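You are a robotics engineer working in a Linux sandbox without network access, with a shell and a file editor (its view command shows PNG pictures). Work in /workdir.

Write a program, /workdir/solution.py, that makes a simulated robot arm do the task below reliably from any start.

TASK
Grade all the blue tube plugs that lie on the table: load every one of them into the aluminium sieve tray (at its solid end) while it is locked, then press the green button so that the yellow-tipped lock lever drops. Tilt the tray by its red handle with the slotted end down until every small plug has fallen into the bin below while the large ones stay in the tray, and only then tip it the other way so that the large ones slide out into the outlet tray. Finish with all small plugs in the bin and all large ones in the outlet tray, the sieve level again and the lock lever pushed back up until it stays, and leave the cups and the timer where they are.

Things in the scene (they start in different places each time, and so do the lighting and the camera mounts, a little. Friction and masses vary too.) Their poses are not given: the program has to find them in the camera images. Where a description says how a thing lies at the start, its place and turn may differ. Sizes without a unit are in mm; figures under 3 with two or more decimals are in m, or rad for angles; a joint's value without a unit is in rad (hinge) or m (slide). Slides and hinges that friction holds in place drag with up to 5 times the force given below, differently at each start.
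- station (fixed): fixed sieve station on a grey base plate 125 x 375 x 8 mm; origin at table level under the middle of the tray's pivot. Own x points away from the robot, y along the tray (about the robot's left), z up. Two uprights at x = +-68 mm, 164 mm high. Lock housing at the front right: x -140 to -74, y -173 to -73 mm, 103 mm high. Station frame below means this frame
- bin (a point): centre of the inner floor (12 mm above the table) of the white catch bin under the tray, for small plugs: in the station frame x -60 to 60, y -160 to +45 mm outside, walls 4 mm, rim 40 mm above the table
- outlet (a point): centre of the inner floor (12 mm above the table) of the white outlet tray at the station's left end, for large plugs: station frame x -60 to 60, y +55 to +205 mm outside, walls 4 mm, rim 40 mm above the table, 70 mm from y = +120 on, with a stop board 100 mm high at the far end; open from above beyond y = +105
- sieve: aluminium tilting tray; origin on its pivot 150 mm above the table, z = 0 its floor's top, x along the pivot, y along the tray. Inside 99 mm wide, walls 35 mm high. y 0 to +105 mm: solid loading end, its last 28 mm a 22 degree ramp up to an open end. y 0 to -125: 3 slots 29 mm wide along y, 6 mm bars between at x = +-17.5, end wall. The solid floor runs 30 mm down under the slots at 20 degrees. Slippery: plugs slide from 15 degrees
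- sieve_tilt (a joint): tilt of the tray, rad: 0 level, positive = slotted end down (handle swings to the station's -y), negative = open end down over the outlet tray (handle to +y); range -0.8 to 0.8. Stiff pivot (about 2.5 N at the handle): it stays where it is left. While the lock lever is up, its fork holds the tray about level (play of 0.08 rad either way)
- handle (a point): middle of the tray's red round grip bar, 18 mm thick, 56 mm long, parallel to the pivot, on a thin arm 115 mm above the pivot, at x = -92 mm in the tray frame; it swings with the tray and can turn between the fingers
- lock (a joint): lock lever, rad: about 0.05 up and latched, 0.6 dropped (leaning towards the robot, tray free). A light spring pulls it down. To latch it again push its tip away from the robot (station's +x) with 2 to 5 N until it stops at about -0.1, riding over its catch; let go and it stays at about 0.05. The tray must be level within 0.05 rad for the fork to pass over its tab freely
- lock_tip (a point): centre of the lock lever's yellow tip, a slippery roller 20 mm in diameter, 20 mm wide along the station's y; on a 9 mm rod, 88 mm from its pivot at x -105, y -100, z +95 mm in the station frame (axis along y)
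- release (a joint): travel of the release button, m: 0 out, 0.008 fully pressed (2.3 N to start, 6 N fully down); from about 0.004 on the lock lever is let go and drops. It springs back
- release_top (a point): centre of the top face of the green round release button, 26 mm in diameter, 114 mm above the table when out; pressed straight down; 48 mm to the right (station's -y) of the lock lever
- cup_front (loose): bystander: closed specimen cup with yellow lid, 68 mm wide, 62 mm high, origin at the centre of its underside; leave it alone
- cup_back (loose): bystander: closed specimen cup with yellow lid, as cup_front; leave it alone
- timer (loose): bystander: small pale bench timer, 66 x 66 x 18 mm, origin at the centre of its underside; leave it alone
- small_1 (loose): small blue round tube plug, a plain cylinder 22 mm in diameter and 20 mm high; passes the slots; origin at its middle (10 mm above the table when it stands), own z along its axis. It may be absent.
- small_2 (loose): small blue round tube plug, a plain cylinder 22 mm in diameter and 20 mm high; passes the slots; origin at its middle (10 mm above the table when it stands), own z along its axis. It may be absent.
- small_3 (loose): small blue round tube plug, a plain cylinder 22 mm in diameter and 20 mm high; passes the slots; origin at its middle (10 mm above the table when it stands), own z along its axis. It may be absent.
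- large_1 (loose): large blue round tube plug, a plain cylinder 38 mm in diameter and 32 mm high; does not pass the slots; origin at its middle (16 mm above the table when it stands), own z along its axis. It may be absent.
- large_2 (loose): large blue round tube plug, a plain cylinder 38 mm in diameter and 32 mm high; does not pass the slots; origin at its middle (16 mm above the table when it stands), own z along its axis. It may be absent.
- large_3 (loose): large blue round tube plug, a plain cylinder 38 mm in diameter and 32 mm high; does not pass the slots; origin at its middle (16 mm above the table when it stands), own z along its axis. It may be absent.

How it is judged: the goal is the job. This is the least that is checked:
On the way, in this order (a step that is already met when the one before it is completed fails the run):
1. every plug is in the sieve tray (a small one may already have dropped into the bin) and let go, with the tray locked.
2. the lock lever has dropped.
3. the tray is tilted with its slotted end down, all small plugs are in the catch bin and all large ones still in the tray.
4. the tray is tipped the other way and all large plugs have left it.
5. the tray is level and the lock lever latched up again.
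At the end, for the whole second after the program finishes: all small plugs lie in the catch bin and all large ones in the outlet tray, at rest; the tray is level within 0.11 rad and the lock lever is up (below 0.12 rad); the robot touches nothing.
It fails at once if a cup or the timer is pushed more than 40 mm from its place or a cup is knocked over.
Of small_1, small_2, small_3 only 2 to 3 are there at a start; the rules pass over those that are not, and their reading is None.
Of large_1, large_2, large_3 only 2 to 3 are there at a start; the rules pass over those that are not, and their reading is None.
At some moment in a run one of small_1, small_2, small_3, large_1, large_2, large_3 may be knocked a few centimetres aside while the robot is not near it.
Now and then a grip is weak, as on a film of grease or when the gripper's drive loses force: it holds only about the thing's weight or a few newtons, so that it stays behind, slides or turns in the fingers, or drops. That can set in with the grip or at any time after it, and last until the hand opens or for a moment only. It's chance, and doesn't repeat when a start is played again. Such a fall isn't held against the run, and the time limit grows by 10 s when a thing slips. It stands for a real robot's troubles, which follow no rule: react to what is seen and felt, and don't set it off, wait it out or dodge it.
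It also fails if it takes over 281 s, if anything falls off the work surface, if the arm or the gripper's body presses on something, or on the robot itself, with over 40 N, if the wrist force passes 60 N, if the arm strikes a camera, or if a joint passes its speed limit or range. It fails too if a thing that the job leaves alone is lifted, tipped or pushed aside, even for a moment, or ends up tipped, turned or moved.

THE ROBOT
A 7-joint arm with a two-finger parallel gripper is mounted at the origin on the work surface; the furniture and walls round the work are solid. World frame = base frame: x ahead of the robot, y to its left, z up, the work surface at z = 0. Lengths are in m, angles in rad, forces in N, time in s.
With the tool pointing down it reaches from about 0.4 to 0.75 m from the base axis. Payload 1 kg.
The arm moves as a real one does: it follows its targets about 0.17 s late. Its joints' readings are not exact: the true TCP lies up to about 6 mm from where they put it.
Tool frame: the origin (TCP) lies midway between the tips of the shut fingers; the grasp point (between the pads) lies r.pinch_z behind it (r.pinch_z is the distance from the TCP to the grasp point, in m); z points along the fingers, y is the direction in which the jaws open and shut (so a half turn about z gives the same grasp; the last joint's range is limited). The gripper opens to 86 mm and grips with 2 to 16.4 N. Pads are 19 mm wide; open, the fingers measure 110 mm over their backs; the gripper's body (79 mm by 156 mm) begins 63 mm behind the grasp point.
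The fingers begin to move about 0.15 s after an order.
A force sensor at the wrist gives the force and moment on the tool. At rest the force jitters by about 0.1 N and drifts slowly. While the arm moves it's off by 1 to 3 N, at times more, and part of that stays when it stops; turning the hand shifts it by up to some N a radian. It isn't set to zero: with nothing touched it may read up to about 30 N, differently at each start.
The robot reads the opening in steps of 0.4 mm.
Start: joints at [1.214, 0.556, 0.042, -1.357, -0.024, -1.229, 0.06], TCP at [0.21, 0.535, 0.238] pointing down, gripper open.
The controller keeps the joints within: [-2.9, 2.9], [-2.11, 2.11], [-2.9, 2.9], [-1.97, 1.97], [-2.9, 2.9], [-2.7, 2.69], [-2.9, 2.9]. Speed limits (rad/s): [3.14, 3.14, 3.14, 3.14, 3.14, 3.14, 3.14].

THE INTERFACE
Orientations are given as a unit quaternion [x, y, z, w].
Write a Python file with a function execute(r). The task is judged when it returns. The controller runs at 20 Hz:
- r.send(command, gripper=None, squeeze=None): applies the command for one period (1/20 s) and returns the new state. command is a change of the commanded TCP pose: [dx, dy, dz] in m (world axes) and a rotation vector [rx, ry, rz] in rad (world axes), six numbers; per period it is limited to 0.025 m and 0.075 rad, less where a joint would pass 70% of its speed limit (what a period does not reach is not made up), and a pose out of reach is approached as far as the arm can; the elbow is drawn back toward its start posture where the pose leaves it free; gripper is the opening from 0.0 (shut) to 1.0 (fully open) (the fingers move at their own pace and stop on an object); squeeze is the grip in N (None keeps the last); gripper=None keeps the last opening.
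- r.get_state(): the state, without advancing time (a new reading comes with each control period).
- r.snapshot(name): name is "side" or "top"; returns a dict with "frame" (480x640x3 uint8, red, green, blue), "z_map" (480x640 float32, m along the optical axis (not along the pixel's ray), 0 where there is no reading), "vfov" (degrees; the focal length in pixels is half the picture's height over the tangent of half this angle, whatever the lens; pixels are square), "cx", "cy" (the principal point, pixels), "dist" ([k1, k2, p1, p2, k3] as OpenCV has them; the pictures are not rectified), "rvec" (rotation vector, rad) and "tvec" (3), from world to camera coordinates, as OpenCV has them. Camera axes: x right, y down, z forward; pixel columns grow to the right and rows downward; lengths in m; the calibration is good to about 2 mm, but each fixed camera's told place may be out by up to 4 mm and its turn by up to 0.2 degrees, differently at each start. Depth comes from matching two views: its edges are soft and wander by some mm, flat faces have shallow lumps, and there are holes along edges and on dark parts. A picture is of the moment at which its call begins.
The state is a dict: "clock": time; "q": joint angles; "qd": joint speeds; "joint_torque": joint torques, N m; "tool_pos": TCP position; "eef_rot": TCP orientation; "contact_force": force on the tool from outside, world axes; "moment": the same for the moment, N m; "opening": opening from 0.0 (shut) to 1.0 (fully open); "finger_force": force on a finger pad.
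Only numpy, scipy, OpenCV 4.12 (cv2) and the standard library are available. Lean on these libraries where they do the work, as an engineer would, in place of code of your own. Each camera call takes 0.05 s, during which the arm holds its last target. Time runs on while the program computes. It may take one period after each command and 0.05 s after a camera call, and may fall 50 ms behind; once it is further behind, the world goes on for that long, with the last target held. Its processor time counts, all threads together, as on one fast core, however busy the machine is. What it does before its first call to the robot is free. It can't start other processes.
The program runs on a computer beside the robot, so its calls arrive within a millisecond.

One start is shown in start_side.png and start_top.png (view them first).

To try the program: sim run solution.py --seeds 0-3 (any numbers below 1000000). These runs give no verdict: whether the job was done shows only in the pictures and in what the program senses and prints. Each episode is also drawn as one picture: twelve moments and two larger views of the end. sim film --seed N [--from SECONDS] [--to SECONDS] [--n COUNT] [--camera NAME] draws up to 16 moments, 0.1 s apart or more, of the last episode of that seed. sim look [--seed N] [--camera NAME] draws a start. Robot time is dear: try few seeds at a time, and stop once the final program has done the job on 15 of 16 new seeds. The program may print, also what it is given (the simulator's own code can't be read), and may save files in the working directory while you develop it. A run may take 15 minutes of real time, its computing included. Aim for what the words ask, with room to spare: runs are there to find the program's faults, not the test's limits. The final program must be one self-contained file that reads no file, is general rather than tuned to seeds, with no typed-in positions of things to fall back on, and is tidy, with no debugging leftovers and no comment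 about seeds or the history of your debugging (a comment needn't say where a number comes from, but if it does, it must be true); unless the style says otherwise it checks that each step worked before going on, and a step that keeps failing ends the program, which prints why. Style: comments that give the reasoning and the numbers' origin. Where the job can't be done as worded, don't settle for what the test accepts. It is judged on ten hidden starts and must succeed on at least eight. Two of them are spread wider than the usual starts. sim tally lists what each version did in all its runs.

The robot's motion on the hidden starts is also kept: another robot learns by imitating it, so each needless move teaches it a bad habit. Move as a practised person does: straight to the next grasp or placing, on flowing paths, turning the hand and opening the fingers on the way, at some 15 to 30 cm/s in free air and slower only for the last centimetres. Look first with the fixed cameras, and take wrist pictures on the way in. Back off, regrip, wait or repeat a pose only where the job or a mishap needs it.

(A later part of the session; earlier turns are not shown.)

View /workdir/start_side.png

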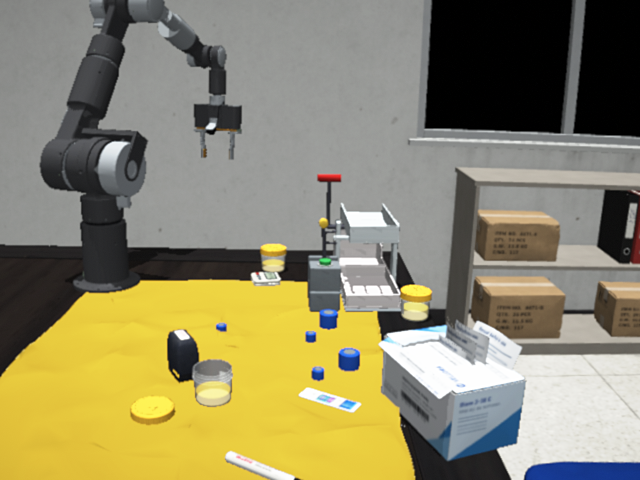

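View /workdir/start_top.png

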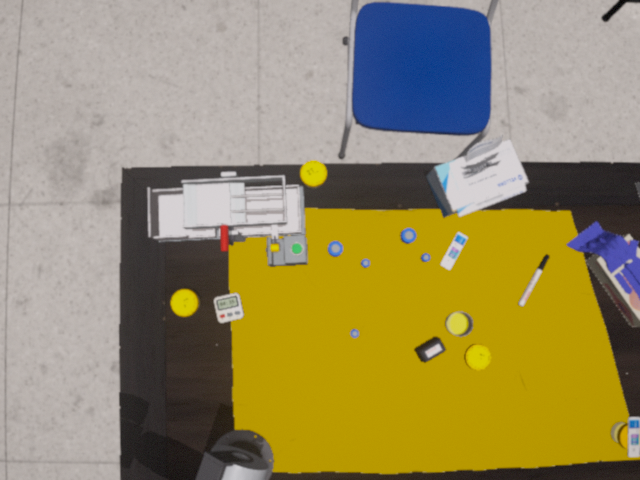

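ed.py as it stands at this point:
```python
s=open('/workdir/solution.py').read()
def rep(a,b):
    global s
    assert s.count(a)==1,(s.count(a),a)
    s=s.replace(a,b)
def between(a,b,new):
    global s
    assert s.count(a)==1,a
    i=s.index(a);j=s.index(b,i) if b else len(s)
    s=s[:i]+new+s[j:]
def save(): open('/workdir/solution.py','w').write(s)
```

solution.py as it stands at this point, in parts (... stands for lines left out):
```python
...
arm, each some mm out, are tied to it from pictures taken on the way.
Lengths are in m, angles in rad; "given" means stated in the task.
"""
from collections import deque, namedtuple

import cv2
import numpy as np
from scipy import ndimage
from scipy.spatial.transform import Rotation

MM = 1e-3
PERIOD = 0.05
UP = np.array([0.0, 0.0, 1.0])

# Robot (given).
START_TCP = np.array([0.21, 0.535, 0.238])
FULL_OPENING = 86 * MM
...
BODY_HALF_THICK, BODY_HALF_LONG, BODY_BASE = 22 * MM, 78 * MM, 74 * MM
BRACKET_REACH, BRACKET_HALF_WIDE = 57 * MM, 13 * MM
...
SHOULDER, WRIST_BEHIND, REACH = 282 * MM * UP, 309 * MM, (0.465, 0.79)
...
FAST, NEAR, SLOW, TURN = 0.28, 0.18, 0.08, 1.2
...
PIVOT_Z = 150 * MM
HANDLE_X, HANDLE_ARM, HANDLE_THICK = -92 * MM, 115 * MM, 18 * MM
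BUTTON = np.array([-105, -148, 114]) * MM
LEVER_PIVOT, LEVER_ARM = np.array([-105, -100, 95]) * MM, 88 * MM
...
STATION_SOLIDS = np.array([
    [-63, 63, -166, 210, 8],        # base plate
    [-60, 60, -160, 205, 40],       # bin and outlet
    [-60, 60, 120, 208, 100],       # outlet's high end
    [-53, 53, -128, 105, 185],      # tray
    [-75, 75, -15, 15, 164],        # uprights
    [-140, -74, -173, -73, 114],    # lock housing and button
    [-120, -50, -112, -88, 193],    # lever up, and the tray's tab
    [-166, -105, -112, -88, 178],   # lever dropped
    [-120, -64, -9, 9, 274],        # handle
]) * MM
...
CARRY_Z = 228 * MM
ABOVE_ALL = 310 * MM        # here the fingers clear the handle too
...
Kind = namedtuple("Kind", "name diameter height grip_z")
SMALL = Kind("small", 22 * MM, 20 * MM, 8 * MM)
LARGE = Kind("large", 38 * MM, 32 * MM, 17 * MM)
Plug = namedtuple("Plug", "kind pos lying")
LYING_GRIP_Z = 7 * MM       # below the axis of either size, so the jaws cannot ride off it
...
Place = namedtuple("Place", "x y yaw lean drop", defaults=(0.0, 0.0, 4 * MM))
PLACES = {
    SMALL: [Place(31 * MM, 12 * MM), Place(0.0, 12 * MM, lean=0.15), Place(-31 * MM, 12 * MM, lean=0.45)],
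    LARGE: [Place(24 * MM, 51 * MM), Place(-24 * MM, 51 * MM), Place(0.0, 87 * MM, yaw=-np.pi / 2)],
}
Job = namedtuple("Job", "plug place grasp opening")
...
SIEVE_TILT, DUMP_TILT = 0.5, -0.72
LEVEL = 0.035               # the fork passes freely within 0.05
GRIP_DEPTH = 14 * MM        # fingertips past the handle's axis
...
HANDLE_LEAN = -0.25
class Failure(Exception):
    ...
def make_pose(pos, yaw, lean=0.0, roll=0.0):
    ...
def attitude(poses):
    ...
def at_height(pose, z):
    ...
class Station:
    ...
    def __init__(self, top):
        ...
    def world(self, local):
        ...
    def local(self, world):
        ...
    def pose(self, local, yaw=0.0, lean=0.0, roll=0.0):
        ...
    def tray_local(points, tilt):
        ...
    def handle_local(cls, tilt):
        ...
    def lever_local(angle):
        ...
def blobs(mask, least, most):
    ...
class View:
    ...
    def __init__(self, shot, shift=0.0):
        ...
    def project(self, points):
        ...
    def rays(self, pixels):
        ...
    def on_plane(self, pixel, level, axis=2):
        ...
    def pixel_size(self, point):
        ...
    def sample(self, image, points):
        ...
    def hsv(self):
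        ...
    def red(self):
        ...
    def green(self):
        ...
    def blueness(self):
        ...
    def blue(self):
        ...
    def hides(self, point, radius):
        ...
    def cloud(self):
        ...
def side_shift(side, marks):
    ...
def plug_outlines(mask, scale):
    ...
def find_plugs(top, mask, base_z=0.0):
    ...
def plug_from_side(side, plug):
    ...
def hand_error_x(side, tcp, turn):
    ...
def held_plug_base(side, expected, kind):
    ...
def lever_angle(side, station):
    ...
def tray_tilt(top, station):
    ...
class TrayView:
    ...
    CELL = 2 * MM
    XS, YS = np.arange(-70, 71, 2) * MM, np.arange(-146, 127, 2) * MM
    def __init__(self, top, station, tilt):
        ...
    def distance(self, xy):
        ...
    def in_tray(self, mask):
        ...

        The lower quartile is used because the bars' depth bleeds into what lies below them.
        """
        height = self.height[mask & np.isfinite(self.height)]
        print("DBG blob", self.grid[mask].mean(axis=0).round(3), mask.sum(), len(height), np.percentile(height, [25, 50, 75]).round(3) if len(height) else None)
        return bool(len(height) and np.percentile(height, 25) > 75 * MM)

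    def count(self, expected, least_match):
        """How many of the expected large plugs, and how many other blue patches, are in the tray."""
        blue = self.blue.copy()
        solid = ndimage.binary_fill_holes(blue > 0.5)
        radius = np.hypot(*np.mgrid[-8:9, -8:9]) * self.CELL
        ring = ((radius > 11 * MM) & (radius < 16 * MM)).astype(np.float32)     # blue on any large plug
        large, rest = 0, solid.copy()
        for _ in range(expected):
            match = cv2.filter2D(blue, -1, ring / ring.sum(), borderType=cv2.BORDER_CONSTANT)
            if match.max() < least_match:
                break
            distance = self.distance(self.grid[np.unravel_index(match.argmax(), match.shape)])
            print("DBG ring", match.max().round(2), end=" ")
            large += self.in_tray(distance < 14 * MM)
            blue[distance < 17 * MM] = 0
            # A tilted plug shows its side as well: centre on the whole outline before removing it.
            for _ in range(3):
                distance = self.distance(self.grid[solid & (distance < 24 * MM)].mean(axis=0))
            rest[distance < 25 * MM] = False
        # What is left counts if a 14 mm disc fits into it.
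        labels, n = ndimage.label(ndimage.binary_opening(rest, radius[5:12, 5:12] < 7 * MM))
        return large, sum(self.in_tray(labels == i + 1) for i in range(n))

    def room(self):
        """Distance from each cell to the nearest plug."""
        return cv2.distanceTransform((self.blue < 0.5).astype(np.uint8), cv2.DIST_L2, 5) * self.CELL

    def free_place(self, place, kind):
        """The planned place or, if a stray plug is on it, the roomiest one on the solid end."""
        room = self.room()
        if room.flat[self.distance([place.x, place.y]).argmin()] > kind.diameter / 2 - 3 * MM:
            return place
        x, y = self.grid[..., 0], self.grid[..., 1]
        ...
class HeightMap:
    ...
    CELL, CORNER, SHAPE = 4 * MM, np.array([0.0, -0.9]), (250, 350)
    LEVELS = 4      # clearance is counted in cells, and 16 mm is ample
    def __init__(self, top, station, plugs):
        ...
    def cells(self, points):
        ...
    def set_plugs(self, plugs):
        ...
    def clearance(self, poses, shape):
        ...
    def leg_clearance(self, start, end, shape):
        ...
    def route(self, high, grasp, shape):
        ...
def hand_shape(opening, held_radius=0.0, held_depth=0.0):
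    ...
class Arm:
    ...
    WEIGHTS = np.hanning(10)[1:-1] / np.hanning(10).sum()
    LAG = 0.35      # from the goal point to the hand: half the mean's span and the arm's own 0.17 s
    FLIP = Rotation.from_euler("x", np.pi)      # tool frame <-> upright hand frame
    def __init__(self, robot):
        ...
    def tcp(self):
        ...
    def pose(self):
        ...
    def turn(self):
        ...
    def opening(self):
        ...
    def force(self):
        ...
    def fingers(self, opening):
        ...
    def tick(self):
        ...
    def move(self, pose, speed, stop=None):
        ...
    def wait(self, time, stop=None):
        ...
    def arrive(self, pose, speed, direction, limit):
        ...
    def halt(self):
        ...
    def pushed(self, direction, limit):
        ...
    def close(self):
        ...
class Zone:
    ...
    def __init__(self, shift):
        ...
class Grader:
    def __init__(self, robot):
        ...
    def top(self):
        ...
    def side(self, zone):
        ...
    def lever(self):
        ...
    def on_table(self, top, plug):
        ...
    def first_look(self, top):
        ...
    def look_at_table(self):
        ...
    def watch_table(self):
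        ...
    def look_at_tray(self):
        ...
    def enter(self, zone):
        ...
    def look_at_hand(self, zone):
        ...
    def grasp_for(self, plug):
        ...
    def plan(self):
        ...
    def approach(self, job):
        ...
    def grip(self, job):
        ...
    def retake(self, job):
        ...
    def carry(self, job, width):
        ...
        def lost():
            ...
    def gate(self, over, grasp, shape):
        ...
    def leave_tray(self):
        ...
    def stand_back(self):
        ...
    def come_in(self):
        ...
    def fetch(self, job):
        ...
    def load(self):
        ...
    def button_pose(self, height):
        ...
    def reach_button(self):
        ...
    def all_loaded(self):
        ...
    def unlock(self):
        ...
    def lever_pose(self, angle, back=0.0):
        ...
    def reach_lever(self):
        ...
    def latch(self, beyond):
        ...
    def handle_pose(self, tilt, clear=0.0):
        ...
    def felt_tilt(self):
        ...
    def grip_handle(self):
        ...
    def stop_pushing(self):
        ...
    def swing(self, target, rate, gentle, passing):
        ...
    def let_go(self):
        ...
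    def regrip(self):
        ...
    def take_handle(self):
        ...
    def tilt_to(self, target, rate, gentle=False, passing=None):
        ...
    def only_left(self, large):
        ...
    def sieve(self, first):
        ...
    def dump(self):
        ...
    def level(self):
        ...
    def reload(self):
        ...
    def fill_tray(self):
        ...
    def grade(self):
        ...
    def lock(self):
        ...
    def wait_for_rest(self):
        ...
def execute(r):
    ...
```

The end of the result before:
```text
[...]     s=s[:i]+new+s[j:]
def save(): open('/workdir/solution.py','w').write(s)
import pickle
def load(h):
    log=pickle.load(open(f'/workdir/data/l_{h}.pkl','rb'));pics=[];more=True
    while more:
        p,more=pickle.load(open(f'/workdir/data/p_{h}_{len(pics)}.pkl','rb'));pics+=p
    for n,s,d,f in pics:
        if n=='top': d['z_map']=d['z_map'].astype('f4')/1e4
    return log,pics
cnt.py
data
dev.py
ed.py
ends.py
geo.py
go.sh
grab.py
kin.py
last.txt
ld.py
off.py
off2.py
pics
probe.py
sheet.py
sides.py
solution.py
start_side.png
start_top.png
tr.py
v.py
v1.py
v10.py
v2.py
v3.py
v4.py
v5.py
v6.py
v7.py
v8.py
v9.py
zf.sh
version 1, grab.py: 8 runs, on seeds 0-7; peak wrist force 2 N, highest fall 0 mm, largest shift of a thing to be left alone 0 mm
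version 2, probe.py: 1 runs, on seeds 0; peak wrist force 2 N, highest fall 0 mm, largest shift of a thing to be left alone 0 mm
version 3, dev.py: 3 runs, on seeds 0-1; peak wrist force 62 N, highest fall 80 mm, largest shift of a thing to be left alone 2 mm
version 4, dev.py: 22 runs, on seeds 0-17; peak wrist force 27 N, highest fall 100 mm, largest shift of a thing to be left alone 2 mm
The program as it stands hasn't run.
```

```bash
cd /workdir && cp solution.py data/solution_brisk.py; cat -n solution.py | sed -n 740,828p; cat -n solution.py | sed -n '1096,$p'
```

```text
   740	
   741	    def grasp_for(self, plug):
   742	        """Score and job for the best grasp on this plug, or None if there is no room."""
   743	        kind = plug.kind
   744	        place = PLACES[kind][min(self.placed[kind], 2)]
   745	        self.heights.set_plugs([other for other in self.plugs if other is not plug])
   746	        # Round plugs can be gripped at any yaw: take the clearest grasp that needs
   747	        # least turning.  Extra lean and narrow jaws are for tight corners.
   748	        yaws = np.radians(np.arange(-135, 91, 15))
   749	        options = [(yaw, extra) for extra in (0, 0.2, -0.2, 0.45, -0.45) for yaw in yaws
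   750	                   if place.lean + extra < 0.65]
   751	        pos = np.r_[plug.pos[:2], LYING_GRIP_Z if plug.lying else kind.grip_z]
   752	        grasps = np.array([make_pose(pos, self.station.yaw + yaw, place.lean + extra) for yaw, extra in options])
   753	        effort = np.array([0.5 * abs(yaw) + 0.3 * abs(yaw - place.yaw) + 6 * abs(extra) for yaw, extra in options])
   754	        width = np.hypot(kind.diameter, kind.height) if plug.lying else kind.diameter
   755	        best = None
   756	        # The last resort keeps the fingertips above the station's base plate.
   757	        for spare, z, penalty in ((28 * MM, pos[2], 0), (16 * MM, pos[2], 1.8), (12 * MM, max(pos[2], 13 * MM), 6)):
   758	            grasps[:, 2] = z
   759	            clear = self.heights.clearance(grasps, hand_shape(width + spare))
   760	            score = np.where(clear > 0, clear - effort - penalty, -np.inf)
   761	            if clear.any() and (best is None or score.max() > best[0]):
   762	                best = score.max(), Job(plug, place, grasps[score.argmax()].copy(), width + spare)
   763	        return best
   764	
   765	    def plan(self):
   766	        """The next job: small plugs before large, easy grasps first, then far before near."""
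   767	        for kind in (SMALL, LARGE):
   768	            choices = [c for c in (self.grasp_for(plug) for plug in self.plugs if plug.kind == kind) if c]
   769	            if choices:
   770	                _, job = max(choices, key=lambda c: c[0] + np.hypot(*c[1].plug.pos[:2]))
   771	                self.heights.set_plugs([other for other in self.plugs if other is not job.plug])
   772	                return job
   773	        if self.plugs:
   774	            raise Failure(f"no room to grip the plug at {self.plugs[0].pos[:2].round(3)}")
   775	        return None
   776	
   777	    def approach(self, job):
   778	        """From the carrying height to just above the plug."""
   779	        arm = self.arm
   780	        arm.fingers(job.opening)
   781	        self.enter(self.at_table)
   782	        knee, hover = self.heights.route(arm.pose(), job.grasp, hand_shape(job.opening))
   783	        arm.move(knee, FAST)
   784	        arm.move(hover, FAST)
   785	        self.look_at_hand(self.at_table)
   786	
   787	    def grip(self, job):
   788	        """Go down and shut the jaws; returns the plug's width in them, or None."""
   789	        arm, kind = self.arm, job.plug.kind
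   790	        arm.move(at_height(job.grasp, kind.height + 15 * MM), NEAR)
   791	        if not arm.arrive(job.grasp, SLOW, UP, 8.0):
   792	            print("the fingers met something on the way down")
   793	            return None
   794	        width = arm.close()
   795	        print("DBG grip", round(arm.state["clock"], 1), kind.name, job.plug.lying, round(width * 1e3, 1), (self.station.local(job.grasp[:3]) * 1e3).round(), job.grasp[3:].round(2))
   796	        if width < 0.6 * kind.diameter:
   797	            print(f"missed the {kind.name} plug")
   798	            return None
   799	        return width
   800	
   801	    def retake(self, job):
   802	        """After a slip near the table, find the plug from above it; a new job, or None."""
   803	        arm = self.arm
   804	        arm.fingers(job.opening)
   805	        self.enter(self.at_table)
   806	        arm.move(at_height(job.grasp, max(75 * MM, arm.tcp()[2])), NEAR)
   807	        sights = []
   808	        for _ in range(2):
   809	            arm.wait(0.25)
   810	            sights.append(plug_from_side(self.side(self.at_table), job.plug))
   811	        if None in sights or np.linalg.norm(sights[0].pos - sights[1].pos) > 2 * MM:
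   812	            return None
   813	        grasp = np.r_[sights[1].pos[:2], job.grasp[2:]]
   814	        print("DBG retake", ((grasp - job.grasp)[:2] * 1e3).round(1))
   815	        if not self.heights.clearance(grasp[None], hand_shape(job.opening))[0]:
   816	            return None
   817	        return job._replace(plug=sights[1], grasp=grasp)
   818	
   819	    def carry(self, job, width):
   820	        """Take the gripped plug to its place; False if it is lost on the way."""
   821	        arm, station, kind = self.arm, self.station, job.plug.kind
   822	
   823	        def lost():
   824	            return arm.opening() < 0.6 * width
   825	
   826	        place = self.look_at_tray().free_place(job.place, kind)
   827	        over = station.pose([place.x, place.y, CARRY_Z], place.yaw, place.lean)
   828	        shape = hand_shape(width, kind.diameter / 2, job.grasp[2])
  1096	        raise Failure("cannot grip the handle")
  1097	
  1098	    def take_handle(self):
  1099	        if not self.grip_handle():
  1100	            print("missed the handle")
  1101	            self.regrip()
  1102	
  1103	    def tilt_to(self, target, rate, gentle=False, passing=None):
  1104	        for _ in range(3):
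  1105	            if self.swing(target, rate, gentle, passing):
  1106	                return
  1107	            print("the tray has not followed the hand")
  1108	            self.regrip()
  1109	        raise Failure("the tray does not turn")
  1110	
  1111	    def only_left(self, large):
  1112	        """Whether the tray comes to hold nothing but that many large plugs within a second."""
  1113	        for _ in range(3):
  1114	            self.arm.wait(0.3)
  1115	            # A low match will do: the plugs are known to be there, though the wrist may hide part of one.
  1116	            _, others = TrayView(self.top(), self.station, self.felt_tilt()).count(large, 0.5)
  1117	            print("DBG counts", _, others, round(self.felt_tilt(), 3))
  1118	            if not others:
  1119	                return True
  1120	        return False
  1121	
  1122	    def sieve(self, first):
  1123	        """Slotted end down until no small plug is left in the tray."""
  1124	        large = self.total[LARGE]
  1125	        if first and False:
  1126	            self.tilt_to(SIEVE_TILT, 0.55, gentle=True)
  1127	        else:
  1128	            # With the large plugs already at the end wall a brisk tilt is safe, and
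  1129	            # the steeper chute drops a small one further from the bin's end.
  1130	            self.tilt_to(0.6, 1.1)
  1131	        if self.only_left(large):
  1132	            return
  1133	        # Tipping back a little past the sliding angle shuffles the plugs without spilling any.
  1134	        for back in (0.1, -0.3, -0.3):
  1135	            print("a small plug stays in the tray; rocking it")
  1136	            self.tilt_to(back, 0.8)
  1137	            self.tilt_to(SIEVE_TILT, 0.55, gentle=back < 0)
  1138	            if self.only_left(large):
  1139	                return
  1140	        raise Failure("a small plug stays in the tray")
  1141	
  1142	    def dump(self):
  1143	        """Open end down until the tray is empty."""
  1144	        for attempt in range(4):
  1145	            if attempt:
  1146	                print("a large plug stays in the tray; rocking it")
  1147	                self.tilt_to(0.35, 0.8)
  1148	            self.tilt_to(DUMP_TILT, 0.55)
  1149	            if self.only_left(0):
  1150	                return
  1151	        raise Failure("a large plug stays in the tray")
  1152	
  1153	    def level(self):
  1154	        self.tilt_to(0.0, 0.7)
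  1155	        self.let_go()
  1156	
  1157	    def reload(self):
  1158	        """Fetch plugs that have bounced out of the bin or the outlet, and take the handle again."""
  1159	        print("a plug has bounced out onto the table")
  1160	        self.placed = {SMALL: 0, LARGE: 0}
  1161	        self.stand_back()
  1162	        self.load()
  1163	        self.arm.fingers(50 * MM)
  1164	        self.arm.move(self.station.pose([-40 * MM, -70 * MM, 0.3]), FAST)
  1165	        self.take_handle()
  1166	
  1167	    # ---- the whole job
  1168	
  1169	    def fill_tray(self):
  1170	        self.come_in()
  1171	        for _ in range(3):
  1172	            self.load()
  1173	            self.reach_button()
  1174	            if self.all_loaded():
  1175	                return
  1176	            self.stand_back()
  1177	        raise Failure("a large plug is neither in the tray nor to be found on the table")
  1178	
  1179	    def grade(self):
  1180	        """Both tilts; ends with the tray level and the hand behind the lever."""
  1181	        self.take_handle()
  1182	        for attempt in range(6):
  1183	            self.sieve(first=attempt == 0)
  1184	            # On the way back the wrist uncovers the table beyond the bin.
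  1185	            self.tilt_to(0.0, 0.55, passing=0.3)
  1186	            self.look_at_table()
  1187	            if self.plugs:
  1188	                self.level()
  1189	            else:
  1190	                self.dump()
  1191	                self.level()
  1192	                self.reach_lever()
  1193	                self.tilt = tray_tilt(self.look_at_table(), self.station)
  1194	                if not self.plugs:
  1195	                    return
  1196	            self.reload()
  1197	        raise Failure("plugs keep bouncing out")
  1198	
  1199	    def lock(self):
  1200	        for beyond in (4 * MM, 7 * MM, 9 * MM):
  1201	            print("DBG level", self.tilt)
  1202	            if not abs(self.tilt) < LEVEL:
  1203	                print("the tray is not level")
  1204	                self.regrip()
  1205	                self.level()
  1206	                self.reach_lever()
  1207	            elif self.latch(beyond):
  1208	                return
  1209	            else:
  1210	                print("the lever has not latched")
  1211	                self.reach_lever()
  1212	            self.tilt = tray_tilt(self.top(), self.station)
  1213	        raise Failure("cannot latch the lever")
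  1214	
  1215	    def wait_for_rest(self):
  1216	        """A plug that landed on its side can roll about in the outlet for some time."""
  1217	        before = [view.blueness() for view in (self.top(), self.side(self.at_station))]
  1218	        for _ in range(60):
  1219	            self.arm.wait(0.4)
  1220	            now = [view.blueness() for view in (self.top(), self.side(self.at_station))]
  1221	            # An edge moving by half a pixel (about 1 mm) changes the blueness by 30.
  1222	            print("DBG rest", [np.count_nonzero(cv2.absdiff(a, b) > 30) for a, b in zip(before, now)])
  1223	            if all(np.count_nonzero(cv2.absdiff(a, b) > 30) < 4 for a, b in zip(before, now)):
  1224	                return
  1225	            before = now
  1226	        raise Failure("a plug does not come to rest")
  1227	
  1228	
  1229	def execute(r):
  1230	    try:
  1231	        grader = Grader(r)
  1232	        grader.fill_tray()
  1233	        grader.unlock()
  1234	        grader.grade()
  1235	        grader.lock()
  1236	        grader.wait_for_rest()
  1237	        print("done")
  1238	    except Failure as failure:
  1239	        print("stopped:", failure)
```

```bash
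cd /workdir && cat > e1.py <<'EOF'
from ed import *
import ed
between('    def count(self, expected, least_match):','    def room(self):','''    def count(self, expected, least_match):
        """How many of the expected large plugs, and how many other blue patches, are in the tray."""
        blue = self.blue.copy()
        rest = ndimage.binary_fill_holes(blue > 0.5)
        radius = np.hypot(*np.mgrid[-8:9, -8:9]) * self.CELL
        ring = ((radius > 11 * MM) & (radius < 16 * MM)).astype(np.float32)     # blue on any large plug
        centres = []
        for _ in range(expected):
            match = cv2.filter2D(blue, -1, ring / ring.sum(), borderType=cv2.BORDER_CONSTANT)
            if match.max() < least_match:
                break
            centres.append(self.grid[np.unravel_index(match.argmax(), match.shape)])
            blue[self.distance(centres[-1]) < 17 * MM] = 0
        large = sum(self.in_tray(self.distance(centre) < 14 * MM) for centre in centres)
        if centres:
            # Tilted plugs show their sides and run together, so share the outline
            # out among them before removing them.
            cells = self.grid[rest]
            for _ in range(6):
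                owner, distance = vq(cells, np.array(centres))
                centres = [cells[(owner == i) & (distance < 30 * MM)].mean(axis=0) for i in np.unique(owner[distance < 30 * MM])]
            for centre in centres:
                rest[self.distance(centre) < 25 * MM] = False
        # What is left counts if a 14 mm disc fits into it.
        labels, n = ndimage.label(ndimage.binary_opening(rest, radius[5:12, 5:12] < 7 * MM))
        return large, sum(self.in_tray(labels == i + 1) for i in range(n))

''')
rep('from scipy import ndimage\n','from scipy import ndimage\nfrom scipy.cluster.vq import vq\n')
save()
EOF
python3 e1.py; python3 cnt.py
```

```text
21 false 0 synthetic hit 149 168 0.009127378463745117
```

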